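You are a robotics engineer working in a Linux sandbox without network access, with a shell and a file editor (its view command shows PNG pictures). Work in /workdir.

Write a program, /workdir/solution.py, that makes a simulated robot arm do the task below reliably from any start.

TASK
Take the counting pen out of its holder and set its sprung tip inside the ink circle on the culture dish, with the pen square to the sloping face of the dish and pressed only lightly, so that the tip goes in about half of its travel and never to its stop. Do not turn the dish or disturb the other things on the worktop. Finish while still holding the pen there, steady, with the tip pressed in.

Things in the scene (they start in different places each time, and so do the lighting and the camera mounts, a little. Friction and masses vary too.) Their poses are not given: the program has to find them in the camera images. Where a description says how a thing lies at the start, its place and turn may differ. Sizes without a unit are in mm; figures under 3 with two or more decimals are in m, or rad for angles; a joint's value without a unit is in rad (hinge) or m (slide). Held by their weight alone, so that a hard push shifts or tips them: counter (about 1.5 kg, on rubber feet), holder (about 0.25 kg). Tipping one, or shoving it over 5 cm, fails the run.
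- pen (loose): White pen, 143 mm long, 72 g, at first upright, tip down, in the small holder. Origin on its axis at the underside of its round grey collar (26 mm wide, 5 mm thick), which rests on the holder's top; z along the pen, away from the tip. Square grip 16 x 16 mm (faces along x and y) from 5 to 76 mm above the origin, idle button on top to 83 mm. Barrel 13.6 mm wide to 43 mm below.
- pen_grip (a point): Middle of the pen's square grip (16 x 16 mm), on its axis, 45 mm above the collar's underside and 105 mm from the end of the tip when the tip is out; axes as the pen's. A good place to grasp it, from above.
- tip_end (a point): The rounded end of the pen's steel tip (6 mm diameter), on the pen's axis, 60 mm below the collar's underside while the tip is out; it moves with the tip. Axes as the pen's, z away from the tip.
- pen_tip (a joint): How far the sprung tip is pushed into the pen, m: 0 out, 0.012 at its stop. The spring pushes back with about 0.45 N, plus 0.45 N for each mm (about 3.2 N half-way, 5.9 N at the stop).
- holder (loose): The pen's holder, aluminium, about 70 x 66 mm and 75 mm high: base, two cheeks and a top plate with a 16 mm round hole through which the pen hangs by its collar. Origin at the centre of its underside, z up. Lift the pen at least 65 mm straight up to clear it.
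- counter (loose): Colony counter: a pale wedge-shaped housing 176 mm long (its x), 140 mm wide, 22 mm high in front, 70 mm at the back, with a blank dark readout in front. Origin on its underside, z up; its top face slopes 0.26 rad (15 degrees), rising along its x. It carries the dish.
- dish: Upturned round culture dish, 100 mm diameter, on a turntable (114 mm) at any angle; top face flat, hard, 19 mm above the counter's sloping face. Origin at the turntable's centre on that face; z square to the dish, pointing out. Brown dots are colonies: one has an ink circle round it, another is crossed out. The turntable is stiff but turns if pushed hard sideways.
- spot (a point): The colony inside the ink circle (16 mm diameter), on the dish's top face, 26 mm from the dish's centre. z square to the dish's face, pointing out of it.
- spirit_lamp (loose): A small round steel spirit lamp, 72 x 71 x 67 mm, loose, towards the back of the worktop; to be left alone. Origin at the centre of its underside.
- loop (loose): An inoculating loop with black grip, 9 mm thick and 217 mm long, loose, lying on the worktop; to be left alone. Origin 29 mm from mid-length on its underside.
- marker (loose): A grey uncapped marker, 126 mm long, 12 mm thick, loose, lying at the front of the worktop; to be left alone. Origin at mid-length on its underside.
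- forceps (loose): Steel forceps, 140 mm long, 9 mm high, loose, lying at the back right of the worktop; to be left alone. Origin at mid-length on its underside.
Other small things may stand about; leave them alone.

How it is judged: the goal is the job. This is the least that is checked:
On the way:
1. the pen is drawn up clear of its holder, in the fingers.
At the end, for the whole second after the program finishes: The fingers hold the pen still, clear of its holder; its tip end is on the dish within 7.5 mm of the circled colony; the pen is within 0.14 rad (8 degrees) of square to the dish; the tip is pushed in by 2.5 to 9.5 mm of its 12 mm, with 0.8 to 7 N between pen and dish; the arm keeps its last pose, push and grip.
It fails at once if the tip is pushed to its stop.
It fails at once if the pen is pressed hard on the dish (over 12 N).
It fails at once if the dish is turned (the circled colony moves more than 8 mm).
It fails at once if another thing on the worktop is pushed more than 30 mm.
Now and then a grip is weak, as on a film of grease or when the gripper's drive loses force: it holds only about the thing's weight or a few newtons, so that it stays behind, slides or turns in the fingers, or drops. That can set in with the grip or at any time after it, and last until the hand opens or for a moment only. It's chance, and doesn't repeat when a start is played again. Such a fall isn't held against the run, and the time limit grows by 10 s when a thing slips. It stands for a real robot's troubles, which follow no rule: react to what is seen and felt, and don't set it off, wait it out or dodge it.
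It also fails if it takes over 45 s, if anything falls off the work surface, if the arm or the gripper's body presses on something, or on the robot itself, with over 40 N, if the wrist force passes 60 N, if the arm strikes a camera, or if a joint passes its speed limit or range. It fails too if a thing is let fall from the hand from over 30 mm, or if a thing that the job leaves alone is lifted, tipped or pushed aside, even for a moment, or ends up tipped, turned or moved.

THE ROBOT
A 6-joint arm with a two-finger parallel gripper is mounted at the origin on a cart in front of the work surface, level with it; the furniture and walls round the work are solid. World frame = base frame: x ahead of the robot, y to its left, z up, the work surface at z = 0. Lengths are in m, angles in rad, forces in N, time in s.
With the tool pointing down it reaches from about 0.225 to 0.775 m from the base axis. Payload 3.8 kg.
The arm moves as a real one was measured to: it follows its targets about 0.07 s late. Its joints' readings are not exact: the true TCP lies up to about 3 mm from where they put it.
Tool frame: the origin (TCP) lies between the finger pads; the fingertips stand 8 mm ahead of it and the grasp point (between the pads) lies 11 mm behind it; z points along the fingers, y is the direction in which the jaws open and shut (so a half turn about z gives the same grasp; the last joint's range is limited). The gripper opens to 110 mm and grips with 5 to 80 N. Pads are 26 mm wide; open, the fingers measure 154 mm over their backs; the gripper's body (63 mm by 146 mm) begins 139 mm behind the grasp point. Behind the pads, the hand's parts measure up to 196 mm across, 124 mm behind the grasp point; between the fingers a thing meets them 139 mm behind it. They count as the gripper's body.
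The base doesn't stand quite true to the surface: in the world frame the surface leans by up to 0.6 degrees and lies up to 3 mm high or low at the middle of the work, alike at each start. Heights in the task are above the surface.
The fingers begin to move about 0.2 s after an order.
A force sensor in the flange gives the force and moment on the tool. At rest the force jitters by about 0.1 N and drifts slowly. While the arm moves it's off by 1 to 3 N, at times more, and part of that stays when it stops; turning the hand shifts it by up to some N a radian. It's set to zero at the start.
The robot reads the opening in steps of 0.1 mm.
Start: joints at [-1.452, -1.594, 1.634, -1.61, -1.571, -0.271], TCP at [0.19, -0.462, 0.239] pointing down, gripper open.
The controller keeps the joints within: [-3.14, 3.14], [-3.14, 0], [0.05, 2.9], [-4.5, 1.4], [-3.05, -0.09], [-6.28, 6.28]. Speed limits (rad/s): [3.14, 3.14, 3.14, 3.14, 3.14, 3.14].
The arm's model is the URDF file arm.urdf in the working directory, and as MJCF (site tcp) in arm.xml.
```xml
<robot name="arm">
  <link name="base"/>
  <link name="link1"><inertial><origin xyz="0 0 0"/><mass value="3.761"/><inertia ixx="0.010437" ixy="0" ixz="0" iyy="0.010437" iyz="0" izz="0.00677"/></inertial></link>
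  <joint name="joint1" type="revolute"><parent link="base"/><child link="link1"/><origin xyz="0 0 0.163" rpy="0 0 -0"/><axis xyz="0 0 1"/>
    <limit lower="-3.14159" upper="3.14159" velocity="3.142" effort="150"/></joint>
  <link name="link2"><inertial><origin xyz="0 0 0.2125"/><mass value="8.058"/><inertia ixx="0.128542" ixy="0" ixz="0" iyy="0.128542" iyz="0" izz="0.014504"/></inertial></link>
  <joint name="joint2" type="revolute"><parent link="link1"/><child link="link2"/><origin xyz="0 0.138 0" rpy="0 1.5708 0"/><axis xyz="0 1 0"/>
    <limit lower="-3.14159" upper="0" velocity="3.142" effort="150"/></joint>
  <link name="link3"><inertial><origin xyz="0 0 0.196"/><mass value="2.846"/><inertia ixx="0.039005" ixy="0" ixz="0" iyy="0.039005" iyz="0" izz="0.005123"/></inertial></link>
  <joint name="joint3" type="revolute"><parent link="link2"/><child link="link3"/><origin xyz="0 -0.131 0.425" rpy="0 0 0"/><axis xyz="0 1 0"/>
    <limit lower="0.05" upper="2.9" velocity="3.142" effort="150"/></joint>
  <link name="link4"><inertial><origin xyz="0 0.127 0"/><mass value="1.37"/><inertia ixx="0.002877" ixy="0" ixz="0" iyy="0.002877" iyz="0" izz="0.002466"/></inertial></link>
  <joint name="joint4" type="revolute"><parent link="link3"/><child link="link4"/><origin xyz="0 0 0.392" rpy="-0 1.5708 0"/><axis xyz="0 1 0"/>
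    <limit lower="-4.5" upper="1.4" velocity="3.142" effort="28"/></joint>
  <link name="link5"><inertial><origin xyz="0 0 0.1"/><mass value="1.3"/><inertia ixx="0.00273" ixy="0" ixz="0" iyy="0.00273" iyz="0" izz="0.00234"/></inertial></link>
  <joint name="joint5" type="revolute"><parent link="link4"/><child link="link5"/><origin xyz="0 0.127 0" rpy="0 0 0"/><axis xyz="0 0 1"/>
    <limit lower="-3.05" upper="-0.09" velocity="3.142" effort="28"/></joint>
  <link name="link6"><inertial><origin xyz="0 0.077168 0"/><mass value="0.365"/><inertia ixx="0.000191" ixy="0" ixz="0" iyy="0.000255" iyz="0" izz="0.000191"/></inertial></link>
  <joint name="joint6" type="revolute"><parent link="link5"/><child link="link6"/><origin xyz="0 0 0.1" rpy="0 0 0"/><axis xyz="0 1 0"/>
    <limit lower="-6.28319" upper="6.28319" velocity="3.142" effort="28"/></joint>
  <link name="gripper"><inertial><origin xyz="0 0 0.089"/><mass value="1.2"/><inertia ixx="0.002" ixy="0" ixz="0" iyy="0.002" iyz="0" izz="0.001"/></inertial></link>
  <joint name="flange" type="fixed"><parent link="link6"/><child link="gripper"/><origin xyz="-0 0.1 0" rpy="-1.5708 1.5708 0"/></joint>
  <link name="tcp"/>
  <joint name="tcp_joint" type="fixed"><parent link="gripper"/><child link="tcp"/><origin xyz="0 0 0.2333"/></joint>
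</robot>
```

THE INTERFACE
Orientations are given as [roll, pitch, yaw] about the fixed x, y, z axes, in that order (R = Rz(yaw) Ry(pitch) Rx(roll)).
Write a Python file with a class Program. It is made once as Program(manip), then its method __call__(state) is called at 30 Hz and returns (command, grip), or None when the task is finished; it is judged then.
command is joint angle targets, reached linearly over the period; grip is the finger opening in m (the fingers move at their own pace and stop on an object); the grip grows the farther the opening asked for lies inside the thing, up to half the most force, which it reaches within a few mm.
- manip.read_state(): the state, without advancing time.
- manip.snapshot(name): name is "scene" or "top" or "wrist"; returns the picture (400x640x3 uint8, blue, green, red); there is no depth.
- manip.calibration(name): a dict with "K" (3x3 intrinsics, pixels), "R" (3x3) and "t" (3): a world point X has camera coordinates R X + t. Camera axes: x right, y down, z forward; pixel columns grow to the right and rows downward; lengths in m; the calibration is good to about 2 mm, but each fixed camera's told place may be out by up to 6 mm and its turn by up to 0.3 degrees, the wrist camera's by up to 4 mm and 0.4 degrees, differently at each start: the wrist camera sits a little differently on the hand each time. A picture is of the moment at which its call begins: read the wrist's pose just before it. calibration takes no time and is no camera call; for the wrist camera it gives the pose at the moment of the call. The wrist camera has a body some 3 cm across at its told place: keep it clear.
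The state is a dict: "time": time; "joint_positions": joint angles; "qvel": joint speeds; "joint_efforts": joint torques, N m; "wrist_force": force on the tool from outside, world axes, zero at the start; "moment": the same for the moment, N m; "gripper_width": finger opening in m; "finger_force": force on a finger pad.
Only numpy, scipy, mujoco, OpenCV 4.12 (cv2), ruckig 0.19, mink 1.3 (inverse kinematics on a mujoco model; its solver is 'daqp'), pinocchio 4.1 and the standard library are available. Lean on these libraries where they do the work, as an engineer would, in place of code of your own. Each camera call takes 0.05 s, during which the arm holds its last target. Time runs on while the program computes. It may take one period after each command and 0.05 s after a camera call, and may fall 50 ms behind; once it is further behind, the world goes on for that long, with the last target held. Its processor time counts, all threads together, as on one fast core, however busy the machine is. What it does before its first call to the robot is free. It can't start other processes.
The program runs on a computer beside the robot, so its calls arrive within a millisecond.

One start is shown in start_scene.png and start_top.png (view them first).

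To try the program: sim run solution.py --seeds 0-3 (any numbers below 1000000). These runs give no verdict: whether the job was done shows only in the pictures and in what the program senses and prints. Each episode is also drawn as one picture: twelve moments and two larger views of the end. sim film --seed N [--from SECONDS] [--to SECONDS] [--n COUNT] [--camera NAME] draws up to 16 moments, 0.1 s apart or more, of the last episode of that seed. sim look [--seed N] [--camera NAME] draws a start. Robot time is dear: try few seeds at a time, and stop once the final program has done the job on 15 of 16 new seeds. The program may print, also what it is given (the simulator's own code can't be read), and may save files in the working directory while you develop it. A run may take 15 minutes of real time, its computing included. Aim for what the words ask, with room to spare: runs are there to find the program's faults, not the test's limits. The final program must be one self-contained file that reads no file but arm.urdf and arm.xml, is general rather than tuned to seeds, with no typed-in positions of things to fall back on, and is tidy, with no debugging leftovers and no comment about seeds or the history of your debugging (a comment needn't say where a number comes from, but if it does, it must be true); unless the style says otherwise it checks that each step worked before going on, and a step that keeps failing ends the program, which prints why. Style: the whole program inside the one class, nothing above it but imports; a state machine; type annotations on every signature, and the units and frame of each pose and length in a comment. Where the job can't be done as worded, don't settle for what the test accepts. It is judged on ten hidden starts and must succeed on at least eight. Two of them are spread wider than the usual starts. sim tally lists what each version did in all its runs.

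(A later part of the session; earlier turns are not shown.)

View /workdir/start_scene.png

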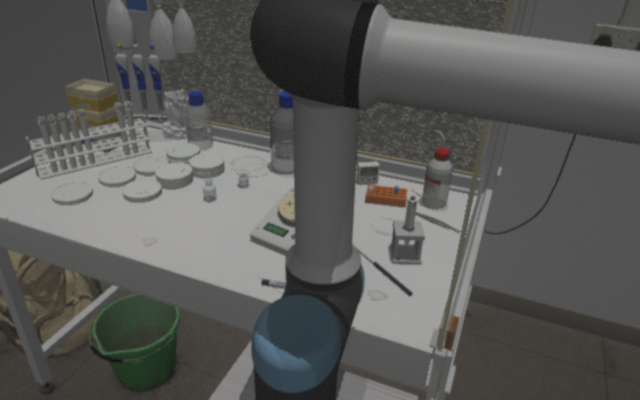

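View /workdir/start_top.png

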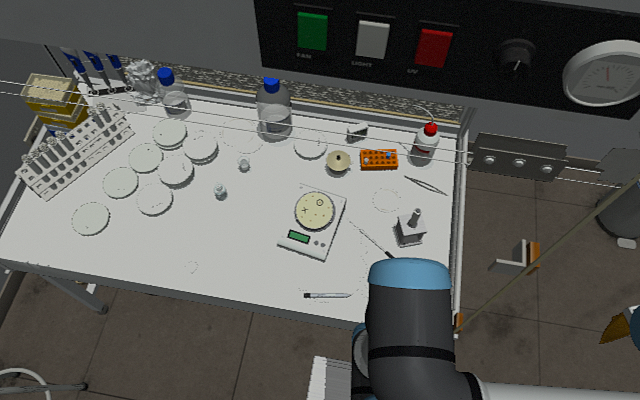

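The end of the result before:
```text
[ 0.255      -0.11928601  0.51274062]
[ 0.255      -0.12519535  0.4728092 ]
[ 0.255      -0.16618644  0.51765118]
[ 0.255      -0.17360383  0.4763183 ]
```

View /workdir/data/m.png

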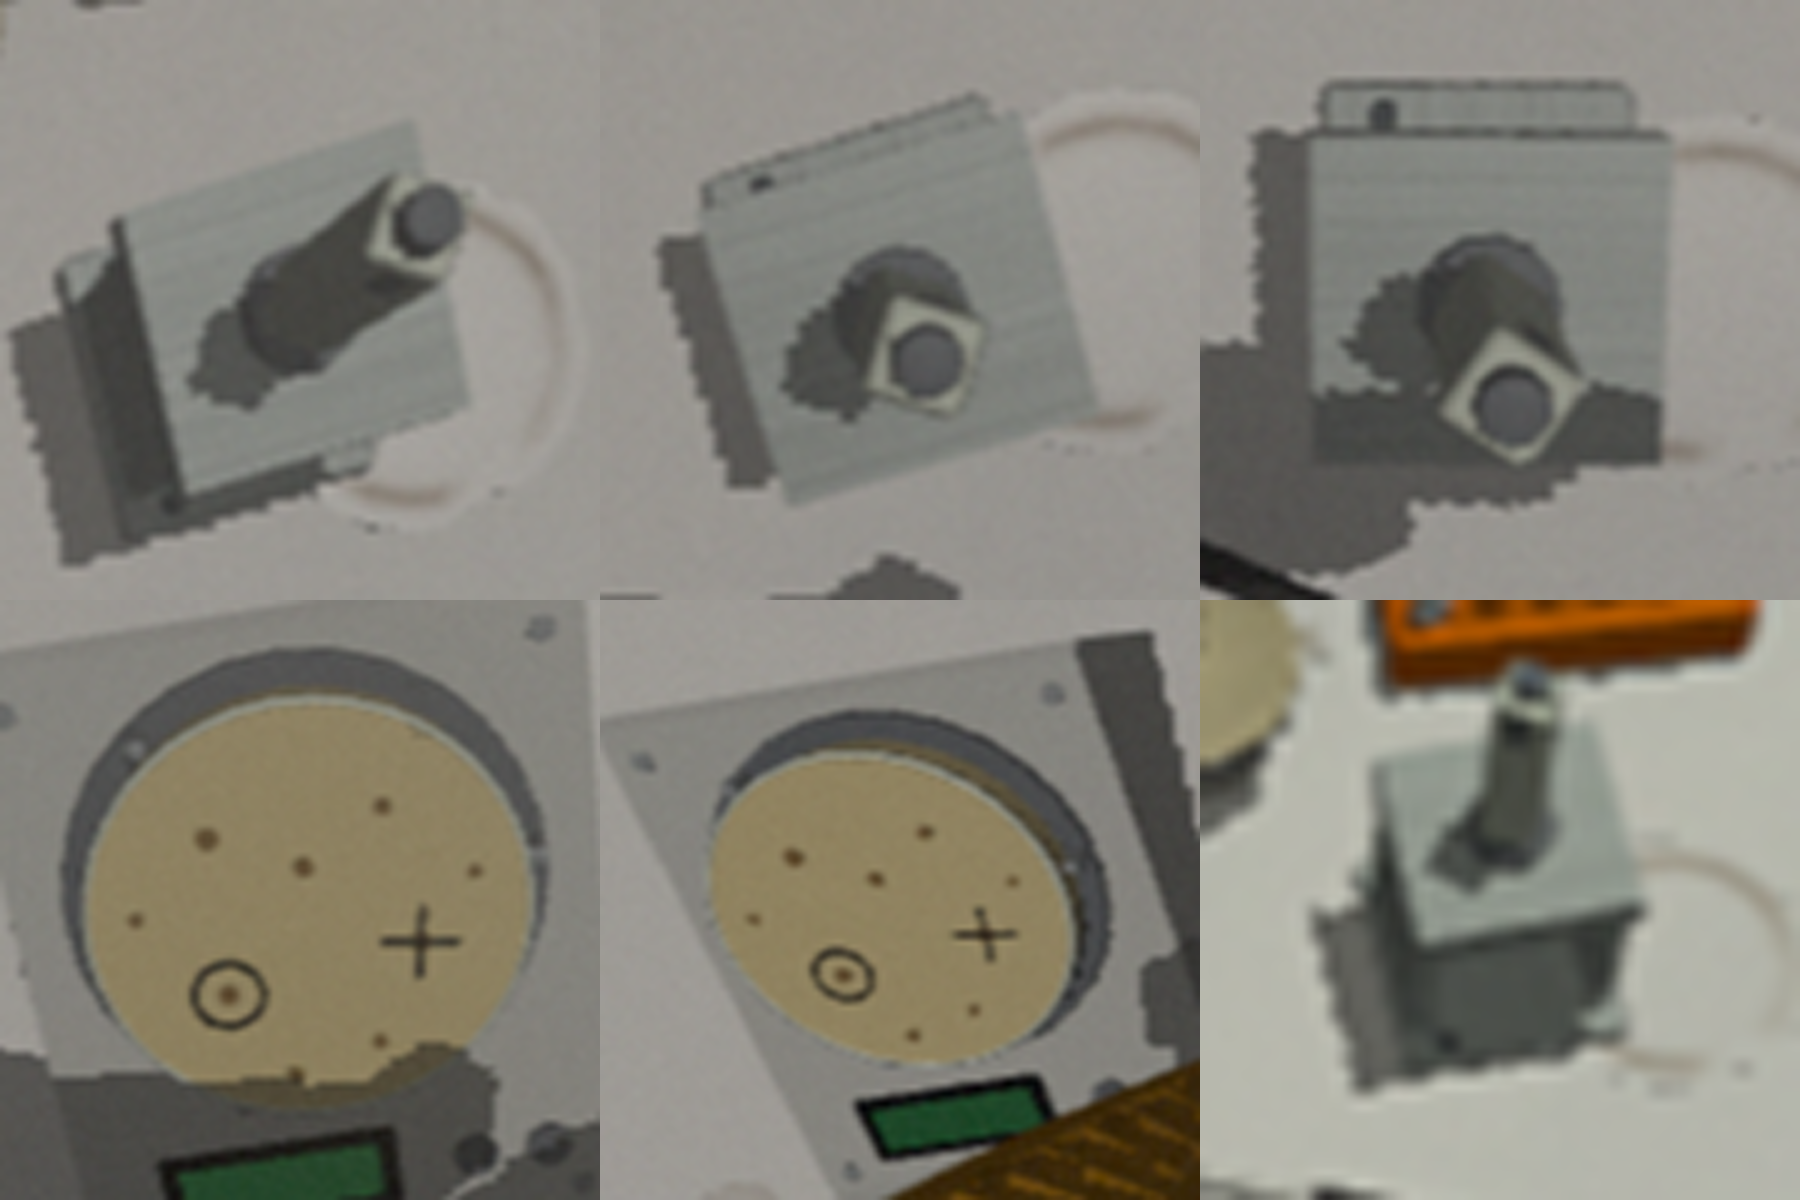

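```bash
cd /workdir; cat > dev/z.py <<'E'
import pickle,cv2,numpy as np
from mont import mont
np.set_printoptions(precision=4,suppress=True)
sh,lg=pickle.load(open('data/r_160554.pkl','rb'))
def ray(i,u,v):
    c=sh[i]['c']; r=c['R'].T@np.linalg.solve(c['K'],[u,v,1]); return -c['R'].T@c['t'], r/np.linalg.norm(r)
def px(u,v,X,Y,r=50): return u+(X%600-299.5)*r/300, v+(Y%600-299.5)*r/300
def tri(L):
    A=sum(np.eye(3)-np.outer(r,r) for o,r in L); return np.linalg.solve(A,sum((np.eye(3)-np.outer(r,r))@o for o,r in L))
def at(R,z): return R[0]+R[1]*(z-R[0][2])/R[1][2]
B=[ray(4,*px(410,65,433,215)),ray(7,*px(335,155,928,358)),ray(8,*px(335,185,1515,405))]
print(tri(B),[at(b,.158) for b in B])
C=[at(ray(8,*px(335,185,*p)),.151) for p in [(1503,327),(1588,385),(1520,465),(1440,407)]];print(C,[np.arctan2(*(C[i]-C[i-1])[1::-1]) for i in range(4)])
print('spot',tri([ray(9,*px(322,175,229,995,60)),ray(4,*px(165,195,843,975,60))]))
print('ctr',tri([ray(9,*px(322,175,308,900,60)),ray(4,*px(165,195,893,905,60))]))
print('lcd',tri([ray(9,*px(322,175,395,1128,60)),ray(4,*px(165,195,1038,1076,60))]),tri([ray(9,*px(322,175,160,1162,60)),ray(4,*px(165,195,857,1102,60))]))
o=[]
for f in ['p0','s_158444','s_159399']:
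    im=pickle.load(open(f'data/{f}.pkl','rb'))['wrist'][1]
    o+= [cv2.resize(im[205:265,u:u+60],None,fx=10,fy=10,interpolation=0) for u in (215,375)]
cv2.imwrite('data/m.png',mont(o[::2]+o[1::2],3))
E
python dev/z.py
```

View /workdir/data/m.png

```text
[0.6155 0.0882 0.1594] [array([0.6163, 0.0888, 0.158 ]), array([0.6156, 0.088 , 0.158 ]), array([0.6145, 0.087 , 0.158 ])]
[array([0.6232, 0.0911, 0.151 ]), array([0.6189, 0.0772, 0.151 ]), array([0.6049, 0.0827, 0.151 ]), array([0.6097, 0.0961, 0.151 ])] [np.float64(-0.35050197382559795), np.float64(-1.8727388848188962), np.float64(2.7632342405967476), np.float64(1.2330188627136534)]
spot [0.4231 0.449  0.0672]
ctr [0.4451 0.4308 0.0695]
lcd [0.3819 0.4077 0.0363] [0.3718 0.4684 0.0329]
```

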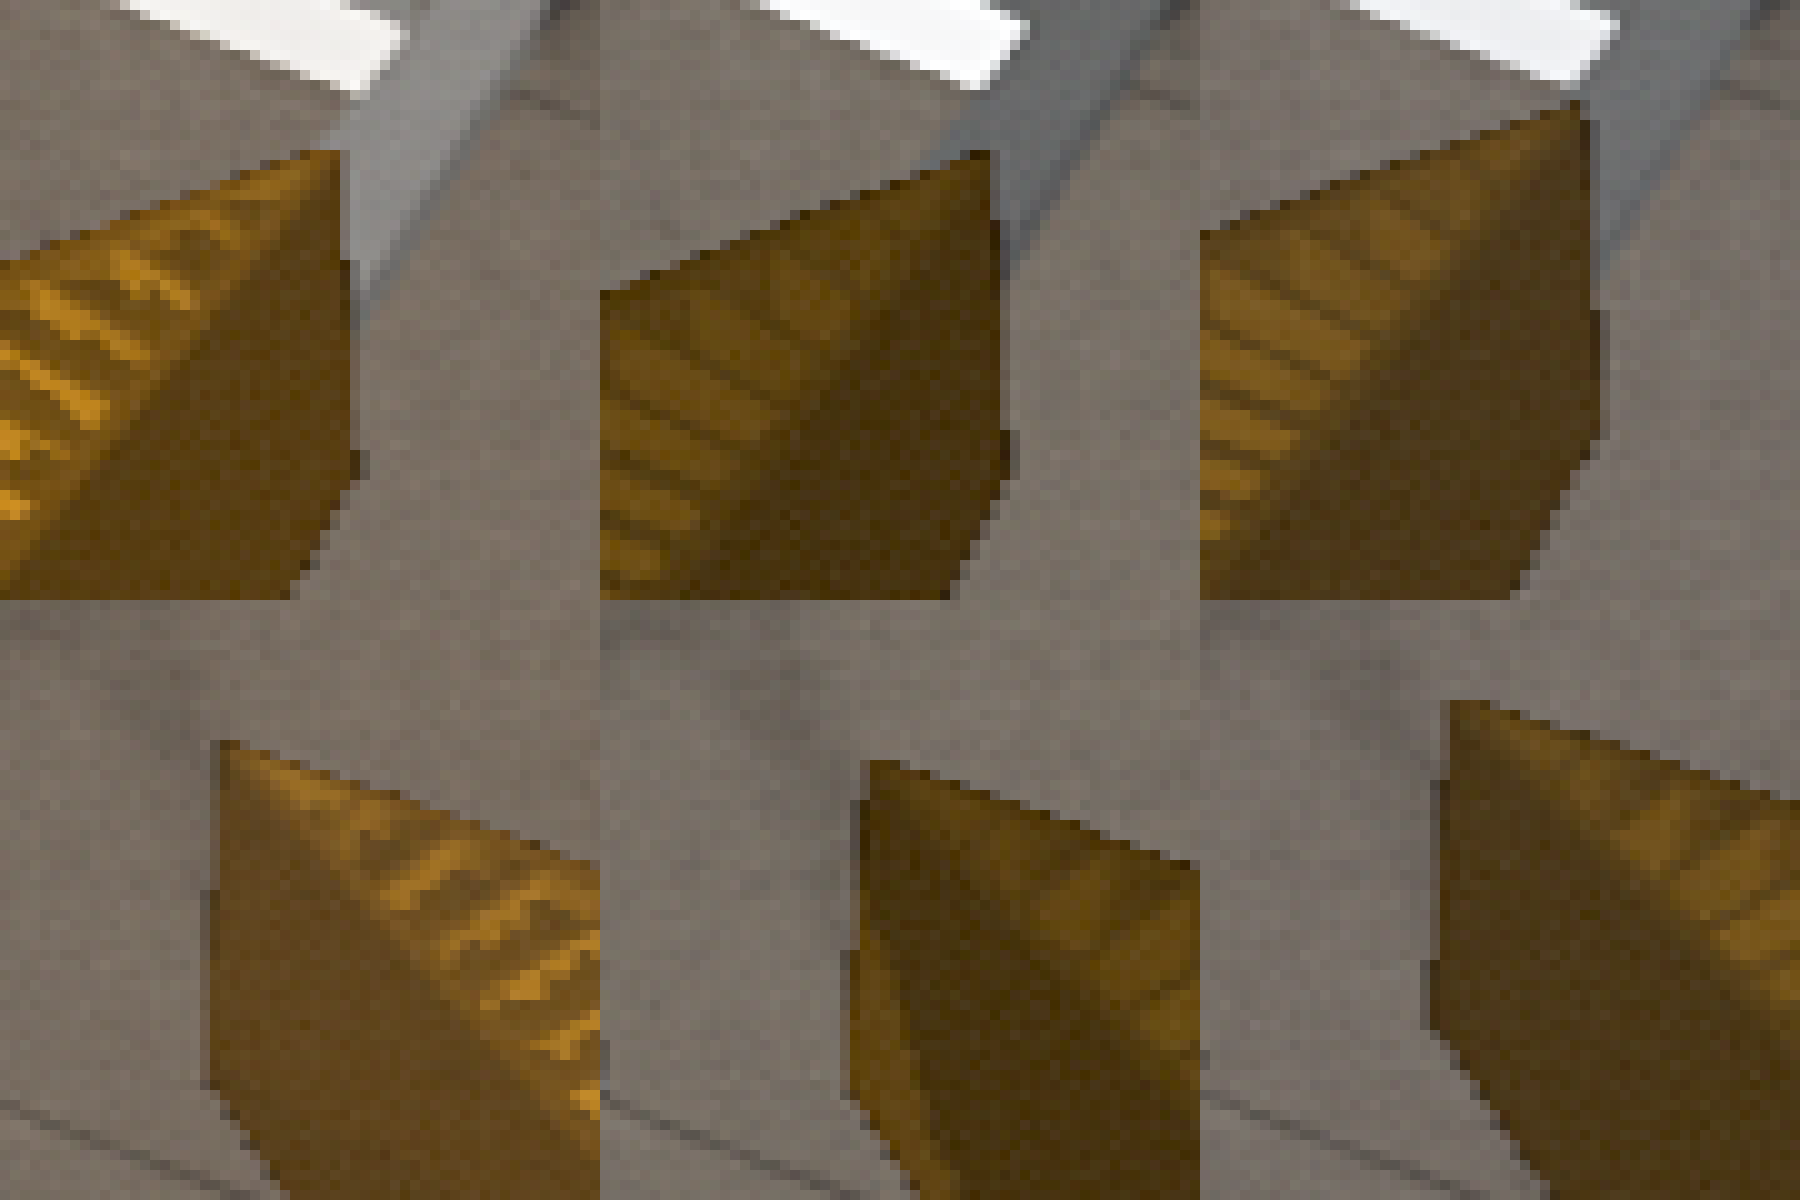

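```bash
cd /workdir; cat > dev/p2.txt <<'E'
class Program(Base):
    def run(s):
        s.shot('top');s.shot('wrist')
        tuck=s.ik(s.pose([.10,-.137,.28],2.2),s.q)
        yield from s.mj(tuck)
        q=tuck.copy(); q[0]=-.3
        yield from s.mj(q)
        yield from s.mj(s.ik(s.pose([.5,.15,.29],np.pi),s.q))
        yaw=2.80; p=np.array([.6155+.002,.0882-.0040,.19])
        yield from s.ml(s.pose(p,yaw)); yield from s.wait(.3); s.shot('wrist','above')
        s.grip=.05
        p[2]=.109
        yield from s.ml(s.pose(p,yaw)); yield from s.wait(.3); s.shot('wrist','around')
        s.grip=0; yield from s.wait(1.); s.shot('wrist','closed'); print(s.st)
        p[2]=.21
        yield from s.ml(s.pose(p,yaw),.15); yield from s.wait(.3); s.shot('wrist','lifted');s.shot('scene','lifted')
        a=.165; n=np.array([-np.sin(.26)*np.cos(a),-np.sin(.26)*np.sin(a),np.cos(.26)]); tilt=.26*np.array([np.sin(a),-np.cos(a),0])
        spot=np.array([.4231+.002,.449-.004,.0672])
        yield from s.ml(s.pose(spot+n*.144,np.pi,tilt)); yield from s.wait(.4); s.shot('wrist','hover50')
        yield from s.ml(s.pose(spot+n*.114,np.pi,tilt)); yield from s.wait(.6); s.shot('wrist','hover20');s.shot('scene')
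        f0=np.mean([l['wrist_force'] for l in s.log[-8:]],0); print('press from',s.st['time'])
        for h in np.arange(.114,.08,-.008/30):
            s.q=s.ik(s.pose(spot+n*h,np.pi,tilt),s.q); yield
            if (s.st['wrist_force']-f0)@n>2.8: break
        print(h); yield from s.wait(1.5); s.shot('wrist','pressed');s.shot('scene');s.shot('top')
E
cat > dev/p3.txt <<'E'
class Program(Base):
    def run(s):
        s.shot('top');s.shot('wrist')
        tuck=s.ik(s.pose([.10,-.137,.28],2.2),s.q)
        yield from s.mj(tuck)
        q=tuck.copy(); q[0]=-.3
        yield from s.mj(q)
        for p in ([.5,.3,.3],[.5,.05,.3]):
            yield from s.mj(s.ik(s.pose(p,np.pi),s.q)); yield from s.wait(.3); s.shot('wrist','survey')
        yield from s.ml(s.pose([.265,0,.32],np.pi)); yield from s.wait(.5)
        f0=s.st['wrist_force'].copy(); T=s.fk(s.q)
        while T[1,3]>-.125:
            T[1,3]-=.012/30; s.q=s.ik(T,s.q); yield
            f=s.st['wrist_force']-f0
            if np.linalg.norm(f)>4: break
        print('stop',s.fk(s.st['joint_positions'])[:3,3],f); s.shot('wrist','wall');s.shot('scene','wall');s.shot('top')
        T[1,3]+=.03; yield from s.ml(T)
E
cat dev/base.py dev/p2.txt > dev/p2.py; sim run dev/p2.py --seeds 1; cat dev/base.py dev/p3.txt > dev/p3.py; sim run dev/p3.py --seeds 10
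```

```bash
cd /workdir; python -c "import matplotlib" ; python dev/show.py data/r_161221.pkl; cp data/m.png data/m2.png;  python dev/show.py data/r_160554.pkl 'range(2,13)'; python - <<'E'
import pickle,numpy as np
np.set_printoptions(precision=2,suppress=True)
sh,lg=pickle.load(open('/workdir/data/r_160554.pkl','rb'))
for l in lg[170::4]: print('%.2f'%l['time'],l['wrist_force'],l['moment'],'%.4f %.1f'%(l['gripper_width'],l['finger_force']),'%.3f'%abs(l['qvel']).max())
E
```

View /workdir/data/m.png

View /workdir/data/m2.png

```text
seed 1: ran (19.62 s)
  peaks (forces smoothed over 0.04 s; joint_speed as a share of its limit): {'wrist_N': 3.07, 'joint_speed': 0.48}
  printed:
    {'time': 7.8333, 'joint_positions': array([-0.0812, -1.2438,  1.5635, -1.8905, -1.5708,  0.2604]), 'qvel': array([ 0.0009, -0.0009, -0.0006, -0.0015,  0.0031, -0.0019]), 'joint_efforts': array([  0.1875, -38.5874, -23.3569,  -2.754 ,   0.1017,  -0.0882]), 'wrist_force': array([ 2.6387,  3.3367, -0.0364]), 'moment': array([ 0.0239, -0.0251, -0.0618]), 'finger_force': 39.99969014839735, 'gripper_width': 0.013936}
    press from 12.8
    0.08413333333333352
    /workdir/data/r_160554.pkl
seed 1 drawn, picture: /workdir/pics/film_6_1.png
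1 run
seed 10: ran (20.38 s)
  peaks (forces smoothed over 0.04 s; joint_speed as a share of its limit): {'wrist_N': 2.58, 'joint_speed': 0.48}
  printed:
    stop [ 0.265  -0.1244  0.32  ] [0.0828 0.3654 0.1288]
    /workdir/data/r_161221.pkl
seed 10 drawn, picture: /workdir/pics/film_7_10.png
1 run
```

```text
5.82 [1.33 3.04 0.66] [ 0.02 -0.01 -0.05] 0.1100 0.0 0.052
5.95 [0.62 3.67 0.75] [ 0.02 -0.01 -0.05] 0.0958 0.0 0.277
6.08 [2.94 2.61 1.67] [ 0.03 -0.01 -0.07] 0.0552 0.0 0.478
6.22 [1.84 4.21 0.67] [ 0.03 -0.01 -0.06] 0.0503 0.0 0.442
6.35 [ 0.97  2.64 -1.93] [ 0.02 -0.02 -0.05] 0.0500 0.0 0.211
6.48 [ 2.77  3.2  -0.85] [ 0.01 -0.03 -0.07] 0.0500 0.0 0.025
6.62 [ 2.68  3.3  -0.  ] [ 0.04 -0.03 -0.07] 0.0500 0.0 0.001
6.75 [2.85 3.64 0.14] [ 0.02 -0.02 -0.09] 0.0500 0.0 0.001
6.93 [ 2.61  3.67 -0.06] [ 0.01 -0.02 -0.07] 0.0500 0.0 0.002
7.07 [ 2.82  3.62 -0.07] [ 0.04 -0.02 -0.07] 0.0452 0.0 0.002
7.20 [2.51 3.25 0.02] [ 0.02 -0.04 -0.07] 0.0139 40.0 0.003
7.33 [ 2.68  3.58 -0.12] [ 0.01 -0.03 -0.06] 0.0139 40.0 0.001
7.47 [2.76 3.32 0.37] [ 0.03 -0.03 -0.06] 0.0139 40.0 0.001
7.60 [2.79 3.57 0.15] [ 0.01 -0.03 -0.07] 0.0139 40.0 0.002
7.73 [2.66 3.68 0.13] [ 0.03 -0.03 -0.07] 0.0139 40.0 0.002
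7.92 [ 2.46  3.39 -0.02] [ 0.01 -0.03 -0.06] 0.0139 40.0 0.002
8.05 [ 1.38  3.91 -1.78] [ 0.02 -0.02 -0.07] 0.0139 40.0 0.095
8.18 [ 1.82  2.97 -2.04] [ 0.01 -0.01 -0.04] 0.0139 40.0 0.305
8.32 [ 1.43  2.87 -1.11] [ 0.01 -0.05 -0.07] 0.0139 40.0 0.363
8.45 [ 2.68  3.63 -1.43] [ 0.01 -0.02 -0.06] 0.0139 40.0 0.366
8.58 [ 1.77  4.15 -1.51] [ 0.01 -0.03 -0.07] 0.0139 40.0 0.372
8.72 [ 1.37  3.58 -0.79] [ 0.01 -0.03 -0.05] 0.0139 40.0 0.286
8.85 [1.87 3.12 0.5 ] [ 0.02 -0.02 -0.06] 0.0139 40.0 0.069
8.98 [ 1.32  3.53 -0.9 ] [ 0.02 -0.02 -0.06] 0.0139 40.0 0.005
9.12 [ 1.72  2.98 -0.82] [ 0.02 -0.02 -0.06] 0.0139 40.0 0.001
9.35 [ 1.77  2.78 -0.82] [-0.   -0.04 -0.05] 0.0139 40.0 0.005
9.48 [ 3.08  1.91 -0.98] [-0.18 -0.16 -0.07] 0.0139 40.0 0.126
9.62 [ 2.25  2.35 -0.08] [-0.18 -0.14 -0.05] 0.0139 40.0 0.332
9.75 [2.07 2.79 0.84] [-0.13 -0.06 -0.05] 0.0139 40.0 0.484
9.88 [ 2.3   2.87 -0.05] [ 0.02  0.11 -0.07] 0.0139 40.0 0.474
10.02 [ 1.53  4.54 -0.99] [ 0.02  0.21 -0.07] 0.0139 40.0 0.495
10.15 [2.08 3.41 1.37] [ 0.02  0.28 -0.06] 0.0139 40.0 0.532
10.28 [3.03 2.77 0.28] [ 0.02  0.34 -0.09] 0.0139 40.0 0.565
10.42 [ 1.05  4.23 -0.8 ] [-0.    0.42 -0.06] 0.0139 40.0 0.594
10.55 [ 1.47  2.49 -0.69] [-0.01  0.49 -0.07] 0.0139 40.0 0.618
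10.68 [0.46 2.67 0.61] [-0.03  0.55 -0.07] 0.0139 40.0 0.632
10.82 [-0.61  6.57  0.01] [ 0.08  0.7  -0.05] 0.0139 40.0 0.606
10.95 [0.33 6.38 1.54] [ 0.14  0.84 -0.01] 0.0139 40.0 0.413
11.08 [-1.25  5.35  1.25] [ 0.13  0.86 -0.  ] 0.0139 40.0 0.186
11.22 [0.58 4.29 0.83] [-0.02  0.77 -0.05] 0.0139 40.0 0.018
11.35 [ 1.08  3.6  -0.12] [-0.08  0.73 -0.06] 0.0139 40.0 0.001
11.48 [1.01 3.42 0.44] [-0.08  0.73 -0.06] 0.0139 40.0 0.002
11.62 [0.79 3.65 0.09] [-0.09  0.72 -0.08] 0.0139 40.0 0.001
11.80 [0.43 3.48 0.7 ] [-0.09  0.72 -0.05] 0.0139 40.0 0.053
11.93 [0.99 3.91 2.06] [-0.05  0.72 -0.07] 0.0139 40.0 0.237
12.07 [ 1.54  4.16 -0.35] [-0.07  0.73 -0.06] 0.0139 40.0 0.227
12.20 [ 0.98  5.05 -0.65] [-0.07  0.73 -0.08] 0.0139 40.0 0.045
12.33 [0.67 4.27 0.9 ] [-0.07  0.73 -0.07] 0.0139 40.0 0.001
12.47 [0.6  4.53 1.08] [-0.06  0.72 -0.07] 0.0139 40.0 0.001
12.60 [0.42 4.38 1.19] [-0.07  0.74 -0.08] 0.0139 40.0 0.002
12.73 [0.34 4.51 1.15] [-0.06  0.73 -0.07] 0.0139 40.0 0.002
12.97 [0.4  4.62 1.12] [-0.06  0.74 -0.07] 0.0139 40.0 0.006
13.10 [0.48 4.53 0.83] [-0.07  0.74 -0.06] 0.0139 40.0 0.019
13.23 [0.5  4.47 0.91] [-0.06  0.73 -0.07] 0.0139 40.0 0.020
13.37 [1.43 4.59 1.12] [-0.08  0.72 -0.09] 0.0139 40.0 0.021
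13.50 [0.82 4.89 1.29] [-0.05  0.75 -0.09] 0.0139 40.0 0.020
13.63 [0.84 4.08 0.12] [-0.07  0.74 -0.07] 0.0139 40.0 0.019
13.77 [ 1.46  5.   -0.38] [-0.05  0.72 -0.07] 0.0139 40.0 0.021
13.90 [ 0.68  5.24 -0.36] [-0.08  0.71 -0.09] 0.0139 40.0 0.019
14.03 [0.82 4.97 0.01] [-0.06  0.72 -0.08] 0.0139 40.0 0.018
14.17 [1.15 4.69 1.01] [-0.05  0.72 -0.08] 0.0139 40.0 0.019
14.30 [0.6  4.54 0.28] [-0.05  0.72 -0.08] 0.0139 40.0 0.022
14.43 [ 0.35  4.66 -0.37] [-0.06  0.73 -0.07] 0.0139 40.0 0.019
14.57 [0.23 4.68 0.04] [-0.08  0.73 -0.06] 0.0139 40.0 0.019
14.70 [1.37 4.85 0.39] [-0.06  0.72 -0.08] 0.0139 40.0 0.018
14.83 [1.02 4.92 0.49] [-0.06  0.72 -0.09] 0.0139 40.0 0.021
14.97 [0.38 4.57 0.66] [-0.06  0.74 -0.06] 0.0139 40.0 0.021
15.10 [0.47 3.13 0.86] [-0.08  0.72 -0.06] 0.0139 40.0 0.021
15.23 [0.4  4.4  0.12] [-0.08  0.72 -0.06] 0.0139 40.0 0.019
15.37 [1.11 3.86 0.68] [-0.07  0.73 -0.08] 0.0139 40.0 0.021
15.50 [1.33 3.84 0.07] [-0.08  0.73 -0.06] 0.0139 40.0 0.018
15.63 [ 0.37  3.77 -0.43] [-0.07  0.71 -0.05] 0.0139 40.0 0.023
15.77 [ 0.53  5.12 -0.26] [-0.06  0.72 -0.07] 0.0139 40.0 0.018
15.90 [-0.3   4.47  0.4 ] [-0.12  0.76 -0.08] 0.0139 40.0 0.020
16.03 [-1.43  3.73  1.71] [-0.15  0.8  -0.08] 0.0139 40.0 0.020
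16.17 [-0.17  4.03  2.37] [-0.15  0.83 -0.09] 0.0139 40.0 0.020
16.30 [-0.49  4.56  2.48] [-0.19  0.84 -0.09] 0.0139 40.0 0.021
16.43 [-0.4   3.59  3.23] [-0.22  0.88 -0.1 ] 0.0139 40.0 0.019
16.57 [-1.07  3.82  3.2 ] [-0.24  0.91 -0.12] 0.0139 40.0 0.021
16.70 [-1.47  3.82  4.03] [-0.26  0.91 -0.09] 0.0139 40.0 0.015
16.83 [-1.21  3.58  3.78] [-0.26  0.94 -0.11] 0.0139 40.0 0.002
16.97 [-1.05  3.55  4.13] [-0.27  0.94 -0.11] 0.0139 40.0 0.003
17.10 [-1.26  3.86  4.26] [-0.27  0.97 -0.1 ] 0.0139 40.0 0.002
17.23 [-1.15  3.53  4.49] [-0.28  0.95 -0.12] 0.0139 40.0 0.002
17.37 [-0.91  3.49  4.  ] [-0.29  0.96 -0.11] 0.0139 40.0 0.003
17.50 [-1.14  3.71  4.02] [-0.29  0.95 -0.12] 0.0139 40.0 0.002
17.63 [-1.11  3.81  4.16] [-0.28  0.93 -0.11] 0.0139 40.0 0.002
17.77 [-1.42  3.51  4.15] [-0.28  0.95 -0.11] 0.0139 40.0 0.001
17.90 [-1.2   3.81  3.87] [-0.28  0.96 -0.11] 0.0139 40.0 0.002
18.03 [-1.26  3.5   4.38] [-0.27  0.95 -0.11] 0.0139 40.0 0.002
18.17 [-1.27  3.67  4.33] [-0.28  0.93 -0.11] 0.0139 40.0 0.003
Traceback (most recent call last):
  File "<string>", line 1, in <module>
    import matplotlib
ModuleNotFoundError: No module named 'matplotlib'
```

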